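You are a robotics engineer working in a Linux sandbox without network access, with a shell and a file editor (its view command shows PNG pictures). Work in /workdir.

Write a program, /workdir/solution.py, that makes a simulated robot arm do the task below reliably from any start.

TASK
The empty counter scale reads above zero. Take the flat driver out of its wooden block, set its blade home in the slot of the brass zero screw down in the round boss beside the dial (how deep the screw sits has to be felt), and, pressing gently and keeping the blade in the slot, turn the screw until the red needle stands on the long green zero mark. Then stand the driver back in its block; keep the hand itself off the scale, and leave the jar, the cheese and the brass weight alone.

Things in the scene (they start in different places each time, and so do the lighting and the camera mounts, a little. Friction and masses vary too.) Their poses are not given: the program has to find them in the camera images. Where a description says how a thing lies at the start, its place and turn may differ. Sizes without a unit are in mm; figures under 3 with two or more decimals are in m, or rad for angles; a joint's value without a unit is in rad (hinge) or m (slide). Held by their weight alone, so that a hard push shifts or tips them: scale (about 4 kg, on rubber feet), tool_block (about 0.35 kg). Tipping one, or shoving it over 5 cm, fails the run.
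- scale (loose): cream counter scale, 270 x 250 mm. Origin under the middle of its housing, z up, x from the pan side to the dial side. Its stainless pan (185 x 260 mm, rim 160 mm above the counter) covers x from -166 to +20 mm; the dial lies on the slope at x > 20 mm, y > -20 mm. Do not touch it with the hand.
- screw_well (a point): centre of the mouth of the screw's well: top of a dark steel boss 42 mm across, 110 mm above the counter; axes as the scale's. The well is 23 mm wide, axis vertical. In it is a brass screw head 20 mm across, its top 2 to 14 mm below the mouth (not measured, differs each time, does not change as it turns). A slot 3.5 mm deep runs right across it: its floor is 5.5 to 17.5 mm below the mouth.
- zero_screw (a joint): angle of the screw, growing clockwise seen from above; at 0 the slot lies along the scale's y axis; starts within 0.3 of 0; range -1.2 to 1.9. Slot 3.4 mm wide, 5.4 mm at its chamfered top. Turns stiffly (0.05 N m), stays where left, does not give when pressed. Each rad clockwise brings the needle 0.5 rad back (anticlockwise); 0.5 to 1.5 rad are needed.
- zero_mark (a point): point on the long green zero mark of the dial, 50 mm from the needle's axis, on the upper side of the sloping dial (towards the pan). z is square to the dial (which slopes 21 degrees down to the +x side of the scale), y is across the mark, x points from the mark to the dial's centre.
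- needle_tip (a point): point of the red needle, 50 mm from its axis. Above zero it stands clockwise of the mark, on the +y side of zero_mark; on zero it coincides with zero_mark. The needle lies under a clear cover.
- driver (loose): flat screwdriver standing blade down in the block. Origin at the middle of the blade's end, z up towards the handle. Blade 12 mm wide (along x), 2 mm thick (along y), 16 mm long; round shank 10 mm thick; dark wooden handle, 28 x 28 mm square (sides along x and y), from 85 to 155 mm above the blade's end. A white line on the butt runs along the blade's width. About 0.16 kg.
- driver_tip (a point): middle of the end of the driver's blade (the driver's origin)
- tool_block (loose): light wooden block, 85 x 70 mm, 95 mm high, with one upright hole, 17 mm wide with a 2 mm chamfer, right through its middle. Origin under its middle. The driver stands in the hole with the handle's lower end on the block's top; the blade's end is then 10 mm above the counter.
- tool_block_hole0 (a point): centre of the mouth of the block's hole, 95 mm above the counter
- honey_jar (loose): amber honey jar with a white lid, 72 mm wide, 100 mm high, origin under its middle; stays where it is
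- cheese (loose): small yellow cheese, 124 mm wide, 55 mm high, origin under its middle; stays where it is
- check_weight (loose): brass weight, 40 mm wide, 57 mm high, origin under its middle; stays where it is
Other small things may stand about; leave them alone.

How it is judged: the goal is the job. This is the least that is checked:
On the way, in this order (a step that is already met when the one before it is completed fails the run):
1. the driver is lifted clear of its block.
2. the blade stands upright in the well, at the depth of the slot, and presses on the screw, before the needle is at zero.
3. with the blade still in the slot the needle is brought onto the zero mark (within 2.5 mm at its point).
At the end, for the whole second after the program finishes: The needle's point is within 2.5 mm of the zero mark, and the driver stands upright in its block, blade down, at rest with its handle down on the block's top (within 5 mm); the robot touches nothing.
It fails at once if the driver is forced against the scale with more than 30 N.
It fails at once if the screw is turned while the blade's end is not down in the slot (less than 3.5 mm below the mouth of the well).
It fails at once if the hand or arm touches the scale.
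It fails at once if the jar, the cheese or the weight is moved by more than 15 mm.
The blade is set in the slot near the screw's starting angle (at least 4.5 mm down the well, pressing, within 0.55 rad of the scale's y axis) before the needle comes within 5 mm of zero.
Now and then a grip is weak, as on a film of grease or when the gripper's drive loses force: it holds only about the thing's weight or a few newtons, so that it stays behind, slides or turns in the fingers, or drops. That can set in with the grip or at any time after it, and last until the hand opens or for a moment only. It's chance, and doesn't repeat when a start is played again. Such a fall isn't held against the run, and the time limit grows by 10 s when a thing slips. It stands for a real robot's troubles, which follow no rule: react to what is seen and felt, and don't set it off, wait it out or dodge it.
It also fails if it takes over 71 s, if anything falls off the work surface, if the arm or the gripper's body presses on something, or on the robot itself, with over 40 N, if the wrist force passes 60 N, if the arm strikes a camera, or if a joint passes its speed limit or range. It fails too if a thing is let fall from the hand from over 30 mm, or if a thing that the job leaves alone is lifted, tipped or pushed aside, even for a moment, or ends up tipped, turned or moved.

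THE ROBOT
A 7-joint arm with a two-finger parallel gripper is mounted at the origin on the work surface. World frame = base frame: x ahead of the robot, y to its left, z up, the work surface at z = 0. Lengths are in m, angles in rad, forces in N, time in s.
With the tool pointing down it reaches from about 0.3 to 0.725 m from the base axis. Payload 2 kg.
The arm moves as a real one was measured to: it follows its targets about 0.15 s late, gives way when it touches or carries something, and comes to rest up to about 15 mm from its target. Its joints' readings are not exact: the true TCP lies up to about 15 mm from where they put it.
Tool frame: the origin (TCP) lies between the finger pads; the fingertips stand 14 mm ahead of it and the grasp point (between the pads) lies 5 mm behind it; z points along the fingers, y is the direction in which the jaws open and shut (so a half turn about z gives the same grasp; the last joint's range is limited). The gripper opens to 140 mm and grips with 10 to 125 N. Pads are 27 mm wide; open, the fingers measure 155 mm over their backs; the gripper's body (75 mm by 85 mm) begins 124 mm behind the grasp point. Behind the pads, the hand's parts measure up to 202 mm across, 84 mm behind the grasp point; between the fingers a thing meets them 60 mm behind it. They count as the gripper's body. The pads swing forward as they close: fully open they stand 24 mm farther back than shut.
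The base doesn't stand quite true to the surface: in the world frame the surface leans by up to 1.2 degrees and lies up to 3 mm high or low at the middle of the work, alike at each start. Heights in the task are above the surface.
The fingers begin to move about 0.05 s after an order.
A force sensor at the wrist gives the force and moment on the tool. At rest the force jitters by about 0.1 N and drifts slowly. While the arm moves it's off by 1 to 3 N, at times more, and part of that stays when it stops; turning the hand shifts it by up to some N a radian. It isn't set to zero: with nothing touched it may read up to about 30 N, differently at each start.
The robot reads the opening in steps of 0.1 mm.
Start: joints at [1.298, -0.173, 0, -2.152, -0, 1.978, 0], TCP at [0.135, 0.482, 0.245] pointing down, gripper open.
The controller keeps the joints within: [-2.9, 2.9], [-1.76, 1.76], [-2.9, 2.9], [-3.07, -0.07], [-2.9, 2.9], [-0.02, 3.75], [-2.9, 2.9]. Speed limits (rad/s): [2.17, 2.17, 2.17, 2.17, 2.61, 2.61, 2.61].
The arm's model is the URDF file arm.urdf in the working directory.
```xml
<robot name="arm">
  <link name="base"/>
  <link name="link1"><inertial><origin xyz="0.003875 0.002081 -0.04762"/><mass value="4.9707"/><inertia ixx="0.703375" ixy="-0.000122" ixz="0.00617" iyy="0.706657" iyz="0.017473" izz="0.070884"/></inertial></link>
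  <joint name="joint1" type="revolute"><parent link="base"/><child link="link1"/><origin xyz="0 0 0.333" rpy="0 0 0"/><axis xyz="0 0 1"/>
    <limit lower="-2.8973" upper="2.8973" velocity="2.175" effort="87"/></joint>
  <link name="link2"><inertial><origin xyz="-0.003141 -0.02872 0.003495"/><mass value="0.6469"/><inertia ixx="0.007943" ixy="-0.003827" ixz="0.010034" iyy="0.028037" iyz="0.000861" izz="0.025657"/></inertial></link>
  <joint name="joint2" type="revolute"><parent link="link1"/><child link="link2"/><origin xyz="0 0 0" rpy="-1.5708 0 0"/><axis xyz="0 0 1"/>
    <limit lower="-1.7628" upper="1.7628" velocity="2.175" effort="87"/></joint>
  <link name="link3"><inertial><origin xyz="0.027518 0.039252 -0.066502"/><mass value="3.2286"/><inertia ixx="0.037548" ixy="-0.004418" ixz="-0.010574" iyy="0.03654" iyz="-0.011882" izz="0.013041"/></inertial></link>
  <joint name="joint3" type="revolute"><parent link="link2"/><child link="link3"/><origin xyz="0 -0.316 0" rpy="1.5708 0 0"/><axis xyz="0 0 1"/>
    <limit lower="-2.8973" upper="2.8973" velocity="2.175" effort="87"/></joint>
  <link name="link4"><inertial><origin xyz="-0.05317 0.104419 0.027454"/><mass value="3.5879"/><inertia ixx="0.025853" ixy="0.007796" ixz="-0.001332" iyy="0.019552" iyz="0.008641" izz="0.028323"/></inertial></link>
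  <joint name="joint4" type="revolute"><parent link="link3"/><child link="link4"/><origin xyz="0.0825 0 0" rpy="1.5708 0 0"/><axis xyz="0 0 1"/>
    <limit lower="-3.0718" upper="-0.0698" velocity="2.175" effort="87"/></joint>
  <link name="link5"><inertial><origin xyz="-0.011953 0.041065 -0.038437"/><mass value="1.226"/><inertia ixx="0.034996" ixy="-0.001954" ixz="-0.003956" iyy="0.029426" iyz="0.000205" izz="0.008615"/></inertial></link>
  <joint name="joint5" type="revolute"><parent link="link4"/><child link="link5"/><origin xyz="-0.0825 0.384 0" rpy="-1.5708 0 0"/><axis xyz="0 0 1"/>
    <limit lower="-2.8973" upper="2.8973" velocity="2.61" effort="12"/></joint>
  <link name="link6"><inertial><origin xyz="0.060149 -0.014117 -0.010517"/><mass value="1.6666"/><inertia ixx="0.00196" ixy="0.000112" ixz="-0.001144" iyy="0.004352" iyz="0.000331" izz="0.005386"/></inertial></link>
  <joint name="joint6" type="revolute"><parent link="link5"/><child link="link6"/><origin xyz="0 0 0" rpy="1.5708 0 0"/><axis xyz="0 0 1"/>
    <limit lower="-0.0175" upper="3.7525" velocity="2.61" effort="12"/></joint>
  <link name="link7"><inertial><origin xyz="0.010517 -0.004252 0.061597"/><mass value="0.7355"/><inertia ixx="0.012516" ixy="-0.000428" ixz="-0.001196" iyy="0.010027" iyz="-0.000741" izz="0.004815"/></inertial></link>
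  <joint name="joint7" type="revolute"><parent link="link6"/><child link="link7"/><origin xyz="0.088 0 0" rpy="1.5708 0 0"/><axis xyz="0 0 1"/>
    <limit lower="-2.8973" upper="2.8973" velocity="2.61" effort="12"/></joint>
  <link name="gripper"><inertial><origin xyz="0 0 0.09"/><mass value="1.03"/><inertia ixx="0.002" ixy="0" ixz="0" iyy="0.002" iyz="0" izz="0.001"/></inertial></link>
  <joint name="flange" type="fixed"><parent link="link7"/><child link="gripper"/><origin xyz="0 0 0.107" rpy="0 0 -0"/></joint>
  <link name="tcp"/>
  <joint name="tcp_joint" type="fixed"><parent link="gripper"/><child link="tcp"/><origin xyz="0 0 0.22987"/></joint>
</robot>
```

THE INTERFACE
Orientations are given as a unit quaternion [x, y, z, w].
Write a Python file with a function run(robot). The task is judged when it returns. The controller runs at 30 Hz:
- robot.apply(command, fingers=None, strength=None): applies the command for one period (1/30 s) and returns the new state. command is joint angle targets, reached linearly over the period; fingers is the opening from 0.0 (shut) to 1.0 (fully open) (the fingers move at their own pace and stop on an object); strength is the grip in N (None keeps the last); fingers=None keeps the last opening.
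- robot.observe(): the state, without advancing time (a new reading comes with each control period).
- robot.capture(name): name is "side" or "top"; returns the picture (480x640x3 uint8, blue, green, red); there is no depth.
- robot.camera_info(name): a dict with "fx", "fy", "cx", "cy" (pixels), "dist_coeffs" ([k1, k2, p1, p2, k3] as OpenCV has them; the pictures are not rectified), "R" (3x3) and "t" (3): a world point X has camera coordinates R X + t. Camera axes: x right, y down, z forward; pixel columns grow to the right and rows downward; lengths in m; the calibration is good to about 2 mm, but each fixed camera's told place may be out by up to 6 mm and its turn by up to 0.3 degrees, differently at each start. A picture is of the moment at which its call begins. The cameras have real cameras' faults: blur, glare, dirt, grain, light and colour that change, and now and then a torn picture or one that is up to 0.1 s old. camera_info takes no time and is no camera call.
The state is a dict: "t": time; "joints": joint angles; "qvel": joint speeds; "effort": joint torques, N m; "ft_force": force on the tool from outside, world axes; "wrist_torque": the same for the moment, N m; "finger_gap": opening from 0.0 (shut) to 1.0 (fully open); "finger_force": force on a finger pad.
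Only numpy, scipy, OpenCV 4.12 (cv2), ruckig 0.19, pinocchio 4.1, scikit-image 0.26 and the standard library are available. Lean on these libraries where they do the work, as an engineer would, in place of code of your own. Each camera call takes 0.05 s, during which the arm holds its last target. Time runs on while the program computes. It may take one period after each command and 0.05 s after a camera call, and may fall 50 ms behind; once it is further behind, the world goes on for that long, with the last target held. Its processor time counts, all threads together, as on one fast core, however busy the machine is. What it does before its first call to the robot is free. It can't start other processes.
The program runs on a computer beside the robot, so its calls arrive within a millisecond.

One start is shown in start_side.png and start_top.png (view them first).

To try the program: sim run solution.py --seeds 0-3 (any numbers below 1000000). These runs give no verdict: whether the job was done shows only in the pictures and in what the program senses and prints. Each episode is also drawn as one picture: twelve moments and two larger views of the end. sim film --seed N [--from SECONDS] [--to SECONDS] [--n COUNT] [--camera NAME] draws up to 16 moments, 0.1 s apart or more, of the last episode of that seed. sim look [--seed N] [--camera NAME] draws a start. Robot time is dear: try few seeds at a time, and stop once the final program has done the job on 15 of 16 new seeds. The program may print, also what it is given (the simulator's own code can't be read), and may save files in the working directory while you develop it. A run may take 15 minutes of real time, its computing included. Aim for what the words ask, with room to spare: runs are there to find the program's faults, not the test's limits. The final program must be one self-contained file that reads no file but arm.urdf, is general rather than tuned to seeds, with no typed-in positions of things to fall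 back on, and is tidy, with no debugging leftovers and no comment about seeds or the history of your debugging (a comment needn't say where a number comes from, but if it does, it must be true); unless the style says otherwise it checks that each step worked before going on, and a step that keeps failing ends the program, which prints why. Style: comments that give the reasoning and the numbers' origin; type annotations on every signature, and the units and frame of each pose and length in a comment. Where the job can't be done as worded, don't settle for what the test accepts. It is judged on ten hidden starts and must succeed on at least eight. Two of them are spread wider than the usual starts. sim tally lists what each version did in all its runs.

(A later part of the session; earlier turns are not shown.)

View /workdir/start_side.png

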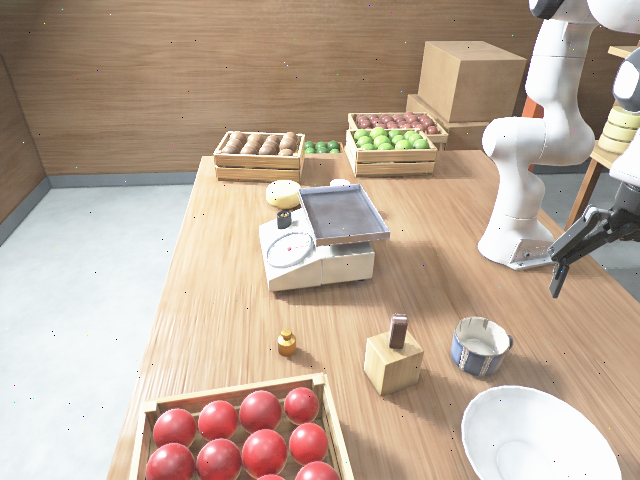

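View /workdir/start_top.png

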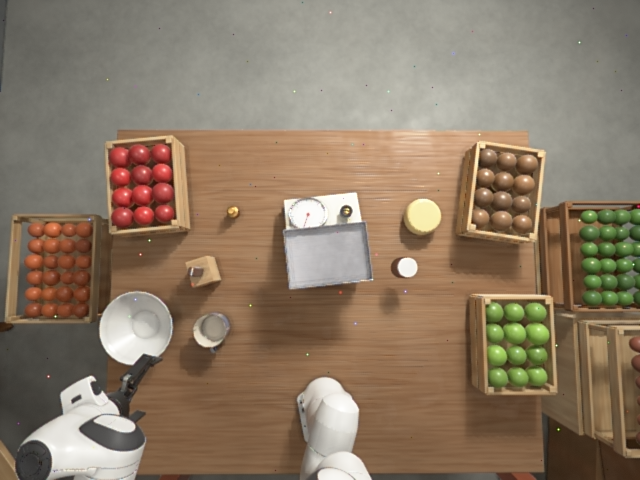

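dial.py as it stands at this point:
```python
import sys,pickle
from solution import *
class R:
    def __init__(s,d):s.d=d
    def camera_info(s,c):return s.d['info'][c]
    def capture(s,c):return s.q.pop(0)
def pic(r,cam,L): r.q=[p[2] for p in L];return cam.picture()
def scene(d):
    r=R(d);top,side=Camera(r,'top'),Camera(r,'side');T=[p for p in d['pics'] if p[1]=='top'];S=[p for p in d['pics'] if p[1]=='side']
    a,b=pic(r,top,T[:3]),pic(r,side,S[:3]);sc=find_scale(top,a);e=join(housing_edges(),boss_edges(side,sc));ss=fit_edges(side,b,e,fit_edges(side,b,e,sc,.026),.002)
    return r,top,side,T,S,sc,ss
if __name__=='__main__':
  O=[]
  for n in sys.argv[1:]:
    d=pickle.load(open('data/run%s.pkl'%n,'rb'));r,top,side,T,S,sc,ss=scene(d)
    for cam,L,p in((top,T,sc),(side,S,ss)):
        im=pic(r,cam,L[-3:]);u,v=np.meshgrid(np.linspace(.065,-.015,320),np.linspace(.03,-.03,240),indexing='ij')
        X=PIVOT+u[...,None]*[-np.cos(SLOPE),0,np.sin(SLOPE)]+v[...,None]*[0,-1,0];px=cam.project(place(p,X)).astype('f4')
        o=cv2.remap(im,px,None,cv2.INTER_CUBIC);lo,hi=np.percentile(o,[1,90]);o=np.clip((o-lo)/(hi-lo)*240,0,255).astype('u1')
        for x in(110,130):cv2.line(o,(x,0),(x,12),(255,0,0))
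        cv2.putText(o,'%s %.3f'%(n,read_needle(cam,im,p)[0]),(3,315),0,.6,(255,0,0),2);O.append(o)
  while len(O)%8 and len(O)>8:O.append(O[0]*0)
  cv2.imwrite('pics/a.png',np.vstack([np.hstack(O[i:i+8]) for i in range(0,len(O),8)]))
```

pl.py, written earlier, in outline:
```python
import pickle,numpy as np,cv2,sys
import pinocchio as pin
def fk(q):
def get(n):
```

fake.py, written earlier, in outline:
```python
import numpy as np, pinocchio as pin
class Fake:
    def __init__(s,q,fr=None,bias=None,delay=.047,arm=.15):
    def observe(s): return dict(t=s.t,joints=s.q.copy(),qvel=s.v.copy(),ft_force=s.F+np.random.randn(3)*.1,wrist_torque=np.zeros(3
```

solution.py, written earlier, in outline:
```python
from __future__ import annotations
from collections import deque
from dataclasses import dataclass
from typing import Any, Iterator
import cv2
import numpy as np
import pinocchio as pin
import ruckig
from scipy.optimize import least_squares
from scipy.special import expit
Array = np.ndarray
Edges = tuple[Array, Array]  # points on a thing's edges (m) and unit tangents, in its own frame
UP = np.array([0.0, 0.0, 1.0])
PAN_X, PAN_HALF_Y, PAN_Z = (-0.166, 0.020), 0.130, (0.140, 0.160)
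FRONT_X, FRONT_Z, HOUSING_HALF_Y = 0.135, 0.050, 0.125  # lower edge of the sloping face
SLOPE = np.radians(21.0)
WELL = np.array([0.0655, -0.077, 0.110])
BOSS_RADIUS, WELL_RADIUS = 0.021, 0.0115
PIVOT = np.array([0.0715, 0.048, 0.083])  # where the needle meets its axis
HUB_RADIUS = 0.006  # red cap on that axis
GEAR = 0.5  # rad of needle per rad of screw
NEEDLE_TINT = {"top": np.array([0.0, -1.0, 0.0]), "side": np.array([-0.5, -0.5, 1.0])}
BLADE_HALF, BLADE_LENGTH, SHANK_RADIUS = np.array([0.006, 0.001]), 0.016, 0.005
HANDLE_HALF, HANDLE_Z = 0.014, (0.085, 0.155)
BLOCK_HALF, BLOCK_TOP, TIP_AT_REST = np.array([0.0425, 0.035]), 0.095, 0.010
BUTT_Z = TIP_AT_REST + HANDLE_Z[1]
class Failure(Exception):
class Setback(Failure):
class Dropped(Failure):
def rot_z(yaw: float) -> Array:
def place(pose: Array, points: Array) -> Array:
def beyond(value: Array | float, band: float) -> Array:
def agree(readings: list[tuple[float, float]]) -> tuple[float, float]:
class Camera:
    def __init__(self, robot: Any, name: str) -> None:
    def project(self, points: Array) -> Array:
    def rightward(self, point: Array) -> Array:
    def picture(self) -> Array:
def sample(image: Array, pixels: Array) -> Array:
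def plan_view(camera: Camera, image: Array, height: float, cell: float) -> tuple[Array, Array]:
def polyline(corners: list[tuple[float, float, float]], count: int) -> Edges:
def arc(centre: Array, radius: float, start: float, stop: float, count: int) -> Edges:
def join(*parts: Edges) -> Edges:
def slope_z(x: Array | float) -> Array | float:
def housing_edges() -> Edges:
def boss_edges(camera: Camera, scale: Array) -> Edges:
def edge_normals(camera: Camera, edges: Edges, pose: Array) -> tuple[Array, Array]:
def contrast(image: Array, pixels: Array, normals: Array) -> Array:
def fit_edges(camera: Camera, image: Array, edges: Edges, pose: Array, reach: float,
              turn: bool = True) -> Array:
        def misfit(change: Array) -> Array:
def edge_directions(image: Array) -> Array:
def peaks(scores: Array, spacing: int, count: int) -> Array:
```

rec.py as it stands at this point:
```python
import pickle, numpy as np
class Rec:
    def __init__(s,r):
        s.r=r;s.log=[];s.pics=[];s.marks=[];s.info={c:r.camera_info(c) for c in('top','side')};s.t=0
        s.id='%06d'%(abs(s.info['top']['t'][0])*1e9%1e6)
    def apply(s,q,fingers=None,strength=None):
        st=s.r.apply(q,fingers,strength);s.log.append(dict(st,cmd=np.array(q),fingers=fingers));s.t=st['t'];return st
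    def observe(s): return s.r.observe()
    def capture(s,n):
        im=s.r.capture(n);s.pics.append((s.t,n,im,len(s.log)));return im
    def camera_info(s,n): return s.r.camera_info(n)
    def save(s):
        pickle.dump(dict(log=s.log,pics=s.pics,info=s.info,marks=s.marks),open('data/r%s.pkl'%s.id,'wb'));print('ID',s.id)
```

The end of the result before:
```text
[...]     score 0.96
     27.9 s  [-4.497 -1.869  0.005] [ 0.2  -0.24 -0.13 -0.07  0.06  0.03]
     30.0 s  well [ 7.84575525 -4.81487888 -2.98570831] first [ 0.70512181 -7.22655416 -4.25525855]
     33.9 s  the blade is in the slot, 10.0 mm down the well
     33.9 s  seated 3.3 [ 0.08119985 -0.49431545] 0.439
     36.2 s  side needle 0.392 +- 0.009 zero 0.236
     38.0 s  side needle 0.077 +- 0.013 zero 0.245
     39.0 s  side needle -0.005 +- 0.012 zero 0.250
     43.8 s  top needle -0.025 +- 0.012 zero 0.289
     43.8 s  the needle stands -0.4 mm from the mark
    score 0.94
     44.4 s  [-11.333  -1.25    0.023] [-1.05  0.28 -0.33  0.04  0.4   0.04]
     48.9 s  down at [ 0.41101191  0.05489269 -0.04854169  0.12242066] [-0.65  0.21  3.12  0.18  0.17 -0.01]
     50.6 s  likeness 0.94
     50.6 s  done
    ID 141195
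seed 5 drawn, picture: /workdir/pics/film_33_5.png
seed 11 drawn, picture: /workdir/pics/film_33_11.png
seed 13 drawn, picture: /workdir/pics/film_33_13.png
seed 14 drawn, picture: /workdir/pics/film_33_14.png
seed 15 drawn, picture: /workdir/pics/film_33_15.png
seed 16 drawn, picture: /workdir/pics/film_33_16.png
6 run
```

```bash
cd /workdir; export OMP_NUM_THREADS=1 OPENBLAS_NUM_THREADS=1; python3 dial.py 5 11 13 14 15 16; cat > a2.py <<'E'
from pl import *
np.set_printoptions(precision=2,suppress=True,linewidth=170)
def show(n,a,b,st=1):
    d,A=get(n);I=np.where((A['t']>a)&(A['t']<b))[0][::st];i0=I[0];print('seed',n)
    for i in I: print('%.2f gap %.1f ff %.2f'%(A['t'][i],A['finger_gap'][i]*140,A['finger_force'][i]),(A['p'][i,:3]-A['p'][i0,:3])*1e3,'%.2f'%A['p'][i,3],A['ft_force'][i]-A['ft_force'][i0],A['wrist_torque'][i]-A['wrist_torque'][i0])
if __name__=='__main__':
    for a in sys.argv[1:]: show(*eval(a))
E
python3 a2.py 14,23.1,24.5 14,8.3,10.4,2 14,36.4,37.4,2 16,21.8,22.9,2 15,7.6,9.3,2
```

View /workdir/pics/a.png

```text
seed 14
23.12 gap 27.3 ff 34.59 [0. 0. 0.] 2.32 [0. 0. 0.] [0. 0. 0.]
23.15 gap 27.3 ff 34.59 [-0.01 -0.   -0.06] 2.31 [-0.32 -0.34 -0.2 ] [-0.09  0.03 -0.  ]
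23.18 gap 27.3 ff 34.50 [-0.01  0.04 -0.09] 2.30 [ 0.44 -0.38 -1.12] [ 0.01 -0.12 -0.01]
23.22 gap 27.3 ff 34.49 [-0.01  0.1  -0.12] 2.29 [ 0.08 -0.4  -1.06] [-0.07 -0.09  0.  ]
23.25 gap 27.3 ff 34.48 [ 0.    0.23 -0.2 ] 2.28 [-0.11 -0.84 -0.84] [-0.1  -0.02 -0.01]
23.28 gap 27.3 ff 34.54 [ 0.04  0.43 -0.39] 2.27 [-0.06 -0.86 -0.4 ] [-0.13  0.04 -0.  ]
23.32 gap 27.3 ff 34.48 [ 0.14  0.68 -0.63] 2.26 [-0.47 -1.24 -0.63] [-0.21  0.2  -0.  ]
23.35 gap 27.3 ff 34.41 [ 0.17  0.94 -1.01] 2.25 [-0.5  -1.06 -0.94] [-0.16  0.2  -0.02]
23.38 gap 27.3 ff 34.41 [ 0.15  1.23 -1.58] 2.24 [-0.39 -1.28 -1.23] [-0.18  0.22  0.  ]
23.42 gap 27.3 ff 34.41 [ 0.12  1.5  -2.22] 2.23 [-0.84 -1.17 -1.35] [-0.21  0.22 -0.01]
23.45 gap 27.3 ff 34.91 [ 0.21  1.71 -2.72] 2.22 [-1.17 -0.87  1.5 ] [-0.25  0.27 -0.01]
23.48 gap 27.3 ff 34.52 [ 0.62  1.78 -2.64] 2.21 [-1.15 -1.04  0.55] [-0.34  0.5  -0.02]
23.52 gap 27.3 ff 34.65 [ 0.56  1.75 -2.68] 2.20 [-0.21 -0.92  1.2 ] [-0.24  0.27 -0.06]
23.55 gap 27.3 ff 34.91 [ 0.42  1.65 -2.88] 2.20 [-1.14 -0.87  2.24] [-0.21  0.4   0.  ]
23.58 gap 27.3 ff 34.85 [ 0.52  1.53 -2.85] 2.20 [-0.42 -1.08  2.3 ] [-0.24  0.36 -0.01]
23.62 gap 27.3 ff 34.84 [ 0.55  1.42 -2.83] 2.20 [-0.19 -1.21  1.49] [-0.22  0.27 -0.02]
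23.65 gap 27.3 ff 34.81 [ 0.49  1.39 -2.81] 2.20 [-0.31 -0.98  1.23] [-0.2   0.24 -0.01]
23.68 gap 27.3 ff 34.79 [ 0.4  1.4 -2.8] 2.20 [-0.04 -0.82  0.94] [-0.2   0.16 -0.02]
23.72 gap 27.3 ff 34.79 [ 0.32  1.39 -2.81] 2.20 [-0.13 -1.07  0.91] [-0.18  0.16 -0.02]
23.75 gap 27.3 ff 34.82 [ 0.25  1.41 -2.84] 2.20 [-0.14 -1.05  1.31] [-0.21  0.19 -0.01]
23.78 gap 27.3 ff 34.83 [ 0.17  1.49 -2.86] 2.20 [-0.29 -1.33  1.75] [-0.32  0.21 -0.  ]
23.82 gap 27.3 ff 34.84 [ 0.06  1.56 -2.89] 2.20 [-0.46 -1.22  1.71] [-0.32  0.23  0.  ]
23.85 gap 27.3 ff 34.88 [-0.02  1.59 -2.92] 2.20 [-0.5  -1.22  2.15] [-0.32  0.25 -0.01]
23.88 gap 27.3 ff 34.89 [-0.06  1.59 -2.95] 2.20 [-0.67 -1.37  2.55] [-0.33  0.25  0.01]
23.92 gap 29.6 ff 0.00 [-0.14  1.48 -3.04] 2.20 [-0.61 -0.62  0.51] [-0.09  0.15  0.11]
23.95 gap 34.4 ff 0.00 [-0.23  1.41 -3.44] 2.18 [-0.17 -0.77 -0.09] [-0.06  0.01 -0.02]
23.98 gap 35.0 ff 0.00 [-0.36  1.44 -4.01] 2.17 [ 0.16 -0.91 -0.41] [-0.09  0.   -0.04]
24.02 gap 35.0 ff 0.00 [-0.51  1.59 -4.62] 2.15 [-0.17 -0.88 -0.83] [-0.09  0.02 -0.01]
24.05 gap 35.0 ff 0.00 [-0.62  1.8  -5.13] 2.15 [ 0.16 -0.5  -0.74] [-0.08  0.02 -0.02]
24.08 gap 35.0 ff 0.00 [-0.69  2.02 -5.5 ] 2.14 [ 0.4  -0.39 -0.5 ] [-0.09  0.01 -0.02]
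24.12 gap 32.7 ff 0.00 [-0.71  2.2  -5.74] 2.14 [ 0.13 -0.38 -0.77] [-0.07  0.02 -0.01]
24.15 gap 27.6 ff 18.26 [-0.59  2.33 -5.8 ] 2.13 [-0.85 -0.74  0.38] [-0.28  0.2  -0.08]
24.18 gap 27.6 ff 18.21 [-0.56  2.33 -5.75] 2.13 [-0.54 -0.53  0.4 ] [-0.14  0.18 -0.03]
24.22 gap 27.6 ff 18.25 [-0.56  2.26 -5.75] 2.13 [-0.29 -0.41  0.38] [-0.07  0.15 -0.01]
24.25 gap 27.6 ff 18.24 [-0.56  2.21 -5.75] 2.13 [-0.07 -0.34  0.39] [-0.    0.12 -0.01]
24.28 gap 27.6 ff 18.25 [-0.56  2.19 -5.75] 2.12 [-0.09 -0.45  0.41] [ 0.01  0.11 -0.02]
24.32 gap 27.6 ff 18.26 [-0.56  2.2  -5.75] 2.12 [-0.21 -0.51  0.34] [-0.03  0.13 -0.02]
24.35 gap 27.6 ff 18.25 [-0.56  2.22 -5.75] 2.12 [-0.28 -0.6   0.45] [-0.05  0.14 -0.02]
24.38 gap 26.6 ff 70.69 [-0.48  2.22 -5.59] 2.12 [-0.96 -0.4   0.61] [-0.06  0.29 -0.  ]
24.42 gap 26.6 ff 70.61 [-0.47  2.21 -5.54] 2.12 [-0.5  -0.46  0.49] [-0.05  0.24 -0.03]
24.45 gap 26.6 ff 70.60 [-0.47  2.21 -5.54] 2.12 [-0.39 -0.51  0.18] [-0.04  0.21 -0.01]
24.48 gap 26.6 ff 70.61 [-0.47  2.21 -5.54] 2.12 [-0.4  -0.47  0.27] [-0.06  0.22 -0.02]
seed 14
8.33 gap 60.0 ff 0.00 [0. 0. 0.] 0.34 [0. 0. 0.] [0. 0. 0.]
8.40 gap 57.0 ff 0.00 [-0.  0.  0.] 0.34 [0.06 0.11 0.01] [ 0. -0.  0.]
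8.47 gap 54.0 ff 0.03 [-0.02 -0.07  0.04] 0.34 [ 0.4  -0.46  0.2 ] [-0.18 -0.16  0.01]
8.53 gap 51.1 ff 0.00 [ 0.02 -0.12  0.12] 0.34 [ 0.51 -0.69  0.22] [-0.19 -0.13  0.02]
8.60 gap 48.1 ff 0.66 [ 0.08 -0.2   0.19] 0.34 [ 1.03 -1.91  1.16] [-0.68 -0.36  0.02]
8.67 gap 48.5 ff 0.00 [ 0.33 -0.5   0.4 ] 0.34 [ 0.19 -0.04  0.34] [-0.  0.  0.]
8.73 gap 54.0 ff 0.00 [ 0.33 -0.52  0.36] 0.34 [-0.08  0.44  0.32] [0.03 0.03 0.  ]
8.80 gap 54.0 ff 0.00 [ 0.4  -0.66  0.3 ] 0.34 [-0.02  0.31  0.16] [ 0.01  0.02 -0.  ]
8.87 gap 54.0 ff 0.00 [ 0.7  -1.33  0.18] 0.33 [-0.19  0.59  0.33] [0.05 0.02 0.01]
8.93 gap 54.0 ff 0.00 [ 1.18 -3.18 -0.3 ] 0.33 [-0.21  0.78 -0.01] [0.06 0.02 0.  ]
9.00 gap 54.0 ff 0.00 [ 2.04 -6.07 -0.8 ] 0.33 [ 0.2 -0.1  0. ] [-0.01 -0.01 -0.  ]
9.07 gap 54.0 ff 0.00 [ 3.12 -8.84 -1.  ] 0.33 [-0.21 -0.02 -0.14] [-0.05 -0.03  0.01]
9.13 gap 54.0 ff 0.00 [  3.95 -10.59  -0.81] 0.33 [ 0.45 -0.32 -0.13] [-0.07 -0.03  0.01]
9.20 gap 54.0 ff 0.00 [  4.2  -10.99  -0.37] 0.33 [ 0.45 -0.1   0.05] [-0.04 -0.03 -0.01]
9.27 gap 54.0 ff 0.00 [  3.97 -10.62   0.07] 0.33 [ 0.09 -0.07  0.35] [-0.02 -0.03 -0.01]
9.33 gap 54.0 ff 0.00 [ 3.46 -9.93  0.32] 0.34 [-0.04  0.02  0.32] [-0.01 -0.   -0.  ]
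9.40 gap 54.0 ff 0.00 [ 2.93 -9.25  0.33] 0.34 [-0.24  0.11  0.08] [0.02 0.02 0.01]
9.47 gap 51.8 ff 0.00 [ 2.66 -8.92  0.16] 0.34 [0.14 0.2  0.23] [0.03 0.02 0.01]
9.53 gap 35.9 ff 0.00 [ 2.62 -8.92 -0.03] 0.34 [ 0.26 -0.07  0.14] [-0.02 -0.01  0.01]
9.60 gap 27.6 ff 14.62 [ 2.92 -9.32  0.33] 0.34 [ 0.12 -0.53  0.59] [-0.12 -0.03 -0.  ]
9.67 gap 27.6 ff 15.12 [ 2.83 -9.57  0.31] 0.34 [ 0.11 -0.04  3.13] [-0.13 -0.02  0.01]
9.73 gap 26.4 ff 68.25 [ 3.03 -9.36  0.72] 0.34 [ 0.46 -0.11 -0.08] [-0.05 -0.1   0.  ]
9.80 gap 26.4 ff 69.19 [ 2.9  -9.43  0.63] 0.34 [ 0.02 -0.27  0.8 ] [-0.22 -0.01 -0.  ]
9.87 gap 27.0 ff 42.59 [ 2.85 -9.47  0.57] 0.34 [ 0.39 -0.17 -0.16] [-0.13 -0.15  0.02]
9.93 gap 27.3 ff 35.11 [ 2.86 -9.46  0.52] 0.34 [ 0.21 -0.32  0.55] [-0.17 -0.08  0.  ]
10.00 gap 27.3 ff 34.54 [ 2.86 -9.46  0.51] 0.34 [ 0.22 -0.28  0.38] [-0.19 -0.1   0.01]
10.07 gap 27.3 ff 34.43 [ 3.02 -9.51  0.64] 0.34 [ 0.04 -0.21 -1.26] [-0.17 -0.02  0.02]
10.13 gap 27.3 ff 34.38 [ 3.2  -9.79  1.17] 0.34 [-0.04 -0.21 -1.75] [-0.04  0.02  0.01]
10.20 gap 27.3 ff 34.37 [ 3.53 -9.82  3.11] 0.34 [ 0.03  0.23 -2.58] [-0.03  0.01  0.  ]
10.27 gap 27.3 ff 34.37 [ 3.84 -9.61  7.24] 0.34 [ 0.37  0.44 -1.85] [-0.06 -0.01  0.01]
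10.33 gap 27.3 ff 34.34 [ 4.   -9.5  13.76] 0.34 [ 0.57 -0.45 -2.48] [-0.21 -0.05  0.01]
seed 14
36.43 gap 26.6 ff 70.32 [0. 0. 0.] 0.34 [0. 0. 0.] [0. 0. 0.]
36.50 gap 26.6 ff 70.32 [-0.09 -0.06 -1.93] 0.34 [ 0.01  0.36 -0.34] [0.05 0.02 0.01]
36.57 gap 26.6 ff 70.32 [ 0.11 -0.42 -3.84] 0.34 [-0.17  0.34 -0.09] [ 0.05  0.02 -0.  ]
36.63 gap 26.6 ff 70.32 [ 0.59 -1.07 -5.65] 0.34 [ 0.06 -0.2  -0.05] [0.03 0.   0.01]
36.70 gap 26.6 ff 70.34 [ 1.   -1.5  -7.33] 0.34 [ 0.36  0.02 -0.29] [ 0.    0.   -0.02]
36.77 gap 26.6 ff 70.34 [ 1.12 -1.53 -8.97] 0.34 [ 0.    0.12 -0.49] [0.05 0.03 0.  ]
36.83 gap 26.6 ff 70.34 [  1.    -1.24 -10.61] 0.34 [ 0.11  0.03 -0.03] [ 0.01 -0.01  0.02]
36.90 gap 26.6 ff 70.34 [  0.85  -0.62 -12.23] 0.34 [ 0.51  0.04 -0.24] [-0.05 -0.15 -0.  ]
36.97 gap 26.6 ff 70.34 [  1.01  -0.21 -13.82] 0.34 [0.14 0.22 0.21] [ 0.01 -0.11  0.  ]
37.03 gap 26.6 ff 70.34 [  1.05  -0.11 -15.51] 0.34 [ 0.6   0.16 -0.35] [-0.01 -0.11  0.02]
37.10 gap 26.6 ff 70.34 [  1.02  -0.15 -17.28] 0.34 [ 0.54 -0.35 -0.29] [-0.02 -0.14  0.01]
37.17 gap 26.6 ff 70.34 [  1.01  -0.2  -19.06] 0.34 [ 0.52 -0.54 -0.03] [-0.03 -0.12  0.  ]
37.23 gap 26.6 ff 70.88 [  1.21  -0.12 -20.02] 0.34 [-0.28 -0.74  3.39] [-0.18  0.2   0.02]
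37.30 gap 26.6 ff 70.85 [  1.22  -0.1  -20.03] 0.34 [-0.21 -0.54  4.26] [-0.15  0.19  0.02]
37.37 gap 26.6 ff 70.59 [  1.36  -0.02 -19.65] 0.34 [ 0.16 -0.27  0.45] [-0.01  0.07  0.01]
seed 16
21.81 gap 26.7 ff 68.40 [0. 0. 0.] 2.14 [0. 0. 0.] [0. 0. 0.]
21.88 gap 26.7 ff 68.40 [ 0.97 -0.03 -0.29] 2.14 [-0.11  0.5   0.21] [ 0.09 -0.01 -0.01]
21.94 gap 26.7 ff 68.39 [ 1.23 -0.03  0.23] 2.14 [-0.79 -0.17  0.35] [ 0.02  0.09 -0.01]
22.01 gap 26.7 ff 68.39 [1.36 0.02 1.2 ] 2.14 [-0.77 -0.13  0.38] [ 0.05  0.06 -0.01]
22.07 gap 26.7 ff 68.39 [1.35 0.23 1.91] 2.14 [-0.71 -0.27  0.31] [ 0.01  0.08 -0.  ]
22.14 gap 26.7 ff 68.39 [1.37 0.64 2.22] 2.14 [-0.6   0.13  0.51] [ 0.04  0.09 -0.01]
22.21 gap 26.7 ff 68.39 [1.33 0.99 2.16] 2.14 [-0.65  0.1   0.59] [ 0.07  0.07 -0.01]
22.27 gap 26.7 ff 68.39 [0.97 1.11 1.63] 2.14 [-0.5   0.15  0.79] [ 0.06  0.03 -0.01]
22.34 gap 26.7 ff 68.39 [0.42 1.11 0.45] 2.14 [-0.47 -0.07  0.43] [ 0.03  0.07 -0.01]
22.41 gap 26.7 ff 68.39 [ 0.16  1.1  -0.82] 2.14 [-0.69 -0.42  0.22] [ 0.02  0.07 -0.02]
22.48 gap 26.7 ff 68.39 [ 0.26  1.09 -1.97] 2.14 [-0.77 -0.3   0.02] [ 0.05  0.06 -0.02]
22.54 gap 26.8 ff 68.81 [ 0.45  1.02 -2.65] 2.14 [-0.79 -0.09  2.25] [ 0.08  0.3  -0.01]
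22.61 gap 26.8 ff 68.58 [ 0.58  0.82 -2.48] 2.14 [-0.63  0.05  1.44] [ 0.09  0.13 -0.02]
22.68 gap 26.7 ff 68.48 [ 0.62  0.68 -2.42] 2.14 [-0.52 -0.07  1.  ] [ 0.09  0.08 -0.01]
22.74 gap 26.7 ff 68.39 [ 0.44  0.66 -2.36] 2.14 [-0.4   0.18  0.88] [ 0.08  0.03 -0.01]
22.81 gap 26.7 ff 68.43 [ 0.33  0.66 -2.5 ] 2.14 [-0.32  0.04  1.48] [0.06 0.06 0.01]
22.88 gap 26.7 ff 68.45 [ 0.25  0.66 -2.58] 2.14 [-0.26  0.06  1.76] [ 0.09  0.06 -0.  ]
seed 15
7.63 gap 51.1 ff 0.00 [0. 0. 0.] 0.15 [0. 0. 0.] [0. 0. 0.]
7.70 gap 48.1 ff 0.00 [-0. -0. -0.] 0.15 [ 0.08  0.05 -0.08] [ 0.01 -0.01  0.01]
7.77 gap 45.0 ff 0.00 [-0. -0. -0.] 0.15 [ 0.04  0.02 -0.03] [ 0.03 -0.02  0.  ]
7.83 gap 42.0 ff 0.00 [-0. -0. -0.] 0.15 [-0.08  0.01 -0.02] [ 0.03 -0.    0.02]
7.90 gap 39.0 ff 0.01 [-0.11 -0.07  0.03] 0.15 [ 0.22 -0.26  0.01] [ 0.   -0.05  0.  ]
7.97 gap 45.8 ff 0.00 [-0.1  -0.06  0.07] 0.15 [-0.03 -0.04 -0.07] [-0.   -0.04  0.01]
8.03 gap 46.5 ff 0.00 [-0.12 -0.03  0.07] 0.15 [-0.01 -0.1  -0.11] [ 0.   -0.02  0.01]
8.10 gap 46.5 ff 0.00 [-0.29  0.52  0.11] 0.16 [-0.23 -0.3  -0.01] [-0.05  0.    0.01]
8.17 gap 46.5 ff 0.00 [-0.53  2.21  0.09] 0.16 [ 0.11 -0.26  0.4 ] [-0.04 -0.01  0.  ]
8.23 gap 46.5 ff 0.21 [-0.88  4.65 -0.01] 0.16 [0.19 0.21 0.21] [ 0.03 -0.04  0.  ]
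8.30 gap 46.5 ff 1.17 [-1.11  6.45 -0.06] 0.16 [ 0.16 -1.61  1.96] [-0.81 -0.22  0.04]
8.37 gap 46.5 ff 0.39 [-1.06  6.61  0.22] 0.16 [ 0.13 -0.5   0.16] [-0.2  -0.04  0.  ]
8.43 gap 46.5 ff 0.43 [-1.08  6.52  0.16] 0.16 [ 0.11 -0.79  0.12] [-0.27 -0.09  0.01]
8.50 gap 46.5 ff 0.39 [-1.06  6.39  0.03] 0.16 [ 0.25 -0.84  0.3 ] [-0.26 -0.08  0.01]
8.57 gap 46.5 ff 0.28 [-1.02  6.31  0.  ] 0.15 [ 0.07 -0.73 -0.18] [-0.19 -0.05  0.01]
8.63 gap 36.6 ff 1.16 [-0.69  5.93  0.05] 0.15 [ 0.89 -2.08  2.61] [-0.87 -0.28 -0.01]
8.70 gap 27.6 ff 15.48 [-0.45  5.36 -0.07] 0.15 [-0.97  1.58  2.16] [ 0.76  0.33 -0.09]
8.77 gap 27.6 ff 14.97 [-0.49  5.5  -0.06] 0.15 [-0.04 -0.16  0.31] [-0.06 -0.08  0.01]
8.83 gap 27.6 ff 15.01 [-0.51  5.52 -0.06] 0.15 [ 0.09 -0.26  0.58] [-0.13 -0.13  0.01]
8.90 gap 26.4 ff 68.49 [-0.39  5.83  0.13] 0.15 [ 0.18 -0.28  0.7 ] [-0.18 -0.21  0.02]
8.97 gap 26.4 ff 68.43 [-0.4   5.86  0.13] 0.15 [-0.   -0.1   0.61] [-0.06 -0.08 -0.01]
9.03 gap 26.4 ff 68.43 [-0.4   5.86  0.13] 0.15 [ 0.05 -0.07  0.73] [-0.05 -0.07  0.01]
9.10 gap 26.4 ff 68.43 [-0.4   5.86  0.13] 0.15 [0.06 0.02 0.74] [-0.06 -0.07 -0.  ]
9.17 gap 26.4 ff 68.44 [-0.44  5.93  0.15] 0.15 [ 0.52 -0.51  0.47] [-0.23 -0.21  0.01]
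9.23 gap 26.4 ff 68.34 [-0.73  6.1   0.47] 0.15 [ 0.04 -0.05 -1.91] [ 0.   -0.05  0.01]
```

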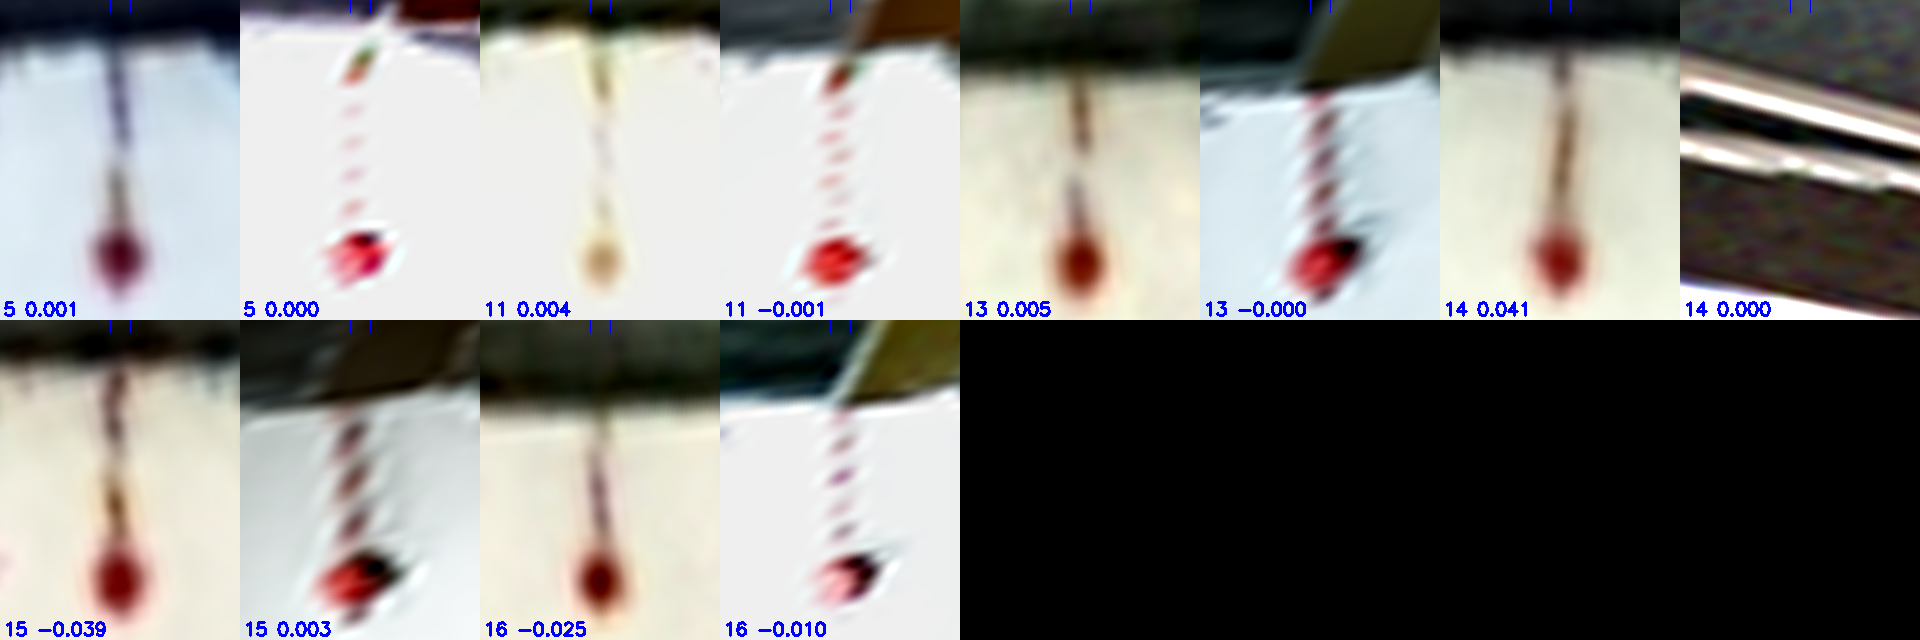

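```bash
cd /workdir; export OMP_NUM_THREADS=1 OPENBLAS_NUM_THREADS=1; cat >> rec.py <<'E'
_sd=sight_driver;_SL=[]
def sight_driver(c,im,em,ex):
    o=_sd(c,im,em,ex);_SL.append((im.astype('u1'),em.astype('u1'),ex.homogeneous.copy()));return o
E
sed -i 's/marks=s.marks/sights=_SL/' rec.py
cat > sv.py <<'E'
import sys,pickle
from dial import *
import solution
from pl import get
from fake import Fake
def sights(n):
    d,A=get(n);r,top,side,T,S,sc,ss=scene(d)
    if 'sights' in d: return side,[(a.astype('f4'),b.astype('f4'),pin.SE3(c)) for a,b,c in d['sights']]
    r.q=[p[2] for p in T[:3]+S[:3]];f=Fake(A['joints'][0]);f.camera_info=r.camera_info;f.capture=r.capture;j=Job(f);j.say=lambda t:0;j.survey();j.arm.set_tool(pin.SE3(POINTING_DOWN,.124*UP));O=[]
    for k in range(3,len(S),3):
        fr=j.arm.frame(A['joints'][S[k][3]-1])
        if fr.translation[2]>.122 and A['finger_gap'][S[k][3]-1]<.25:O.append((pic(r,side,S[k:k+3]),j.empty,fr))
    return side,O
if __name__=='__main__':
  rows=[]
  for n in sys.argv[1:]:
    side,O=sights(n);row=[]
    for im,em,ex in O[:6]:
        s=sight_driver(side,im,em,ex);print(n,s and np.round([s.right*1e3,s.up*1e3,s.lean],3));s=s or Sighting(0,0,0)
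        right=side.rightward(ex.translation);Rm=pin.exp3(s.lean*np.cross(UP,right))@ex.rotation;P=lambda x:side.project(ex.translation+s.right*right+s.up*UP+x@Rm.T)
        u=P(np.array([0,0,.05])).astype(int);h,w=(26,11) if u[1]<200 or ex.translation[1]<.15 else (39,16)
        for I in(im,em):
            z=156/(2*w);o=cv2.resize(I[u[1]-h:u[1]+h,u[0]-w:u[0]+w],(156,370),interpolation=cv2.INTER_NEAREST).astype('u1')
            if I is im:
              for p in P(np.vstack([prism(.006,.001,0,.016),prism(.013,.013,.085,.085)])):cv2.circle(o,tuple(((p-u+[w+.5,h+.5])*[z,370/2/h]).astype(int)),1,(0,255,0),-1)
            row.append(o)
    rows.append(np.hstack(row+[row[0]*0]*(12-len(row))))
  cv2.imwrite('pics/a.png',np.vstack(rows))
E
python3 sv.py 5 11 14 15 16 | paste - -
```

View /workdir/pics/a.png

```text
score 0.86	5 [ 5.756 -7.442  0.008]
score 0.84	5 [-2.732 -9.732  0.018]
score 0.79	5 [ -3.392 -10.586   0.017]
score 0.83	5 [ -3.108 -10.826   0.019]
score 0.82	5 [ -3.469 -10.475   0.017]
score 0.86	5 [ 5.817e+00 -7.700e+00  5.000e-03]
score 0.56	11 [ 4.017 -5.629  0.008]
score 0.88	11 [-8.496 -8.006  0.016]
score 0.57	11 [-6.557 -7.502 -0.009]
score 0.58	11 [ 4.25  -2.371  0.006]
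score 0.84	14 [  2.238 -11.049  -0.022]
score 0.88	14 [-7.948 -9.223  0.011]
score 0.86	14 [ -7.234 -10.282   0.012]
score 0.84	14 [ 1.634 -8.41  -0.024]
score 0.88	15 [ 9.048 -7.247 -0.017]
score 0.88	15 [ 4.340e-01 -9.587e+00 -2.000e-03]
score 0.87	15 [ -2.034 -11.636   0.015]
score 0.85	15 [-4.0400e-01 -1.1807e+01  4.0000e-03]
score 0.88	15 [-1.7430e+00 -1.2144e+01  8.0000e-03]
score 0.87	15 [ 9.116 -7.49  -0.02 ]
score 0.93	16 [-8.231 -1.462  0.026]
score 0.94	16 [-0.127 -1.652 -0.011]
score 0.96	16 [-4.378 -1.183  0.005]
score 0.94	16 [-0.123 -1.652 -0.011]
score 0.96	16 [-4.475 -0.984  0.005]
score 0.93	16 [-6.783e+00 -1.622e+00  5.000e-03]
```

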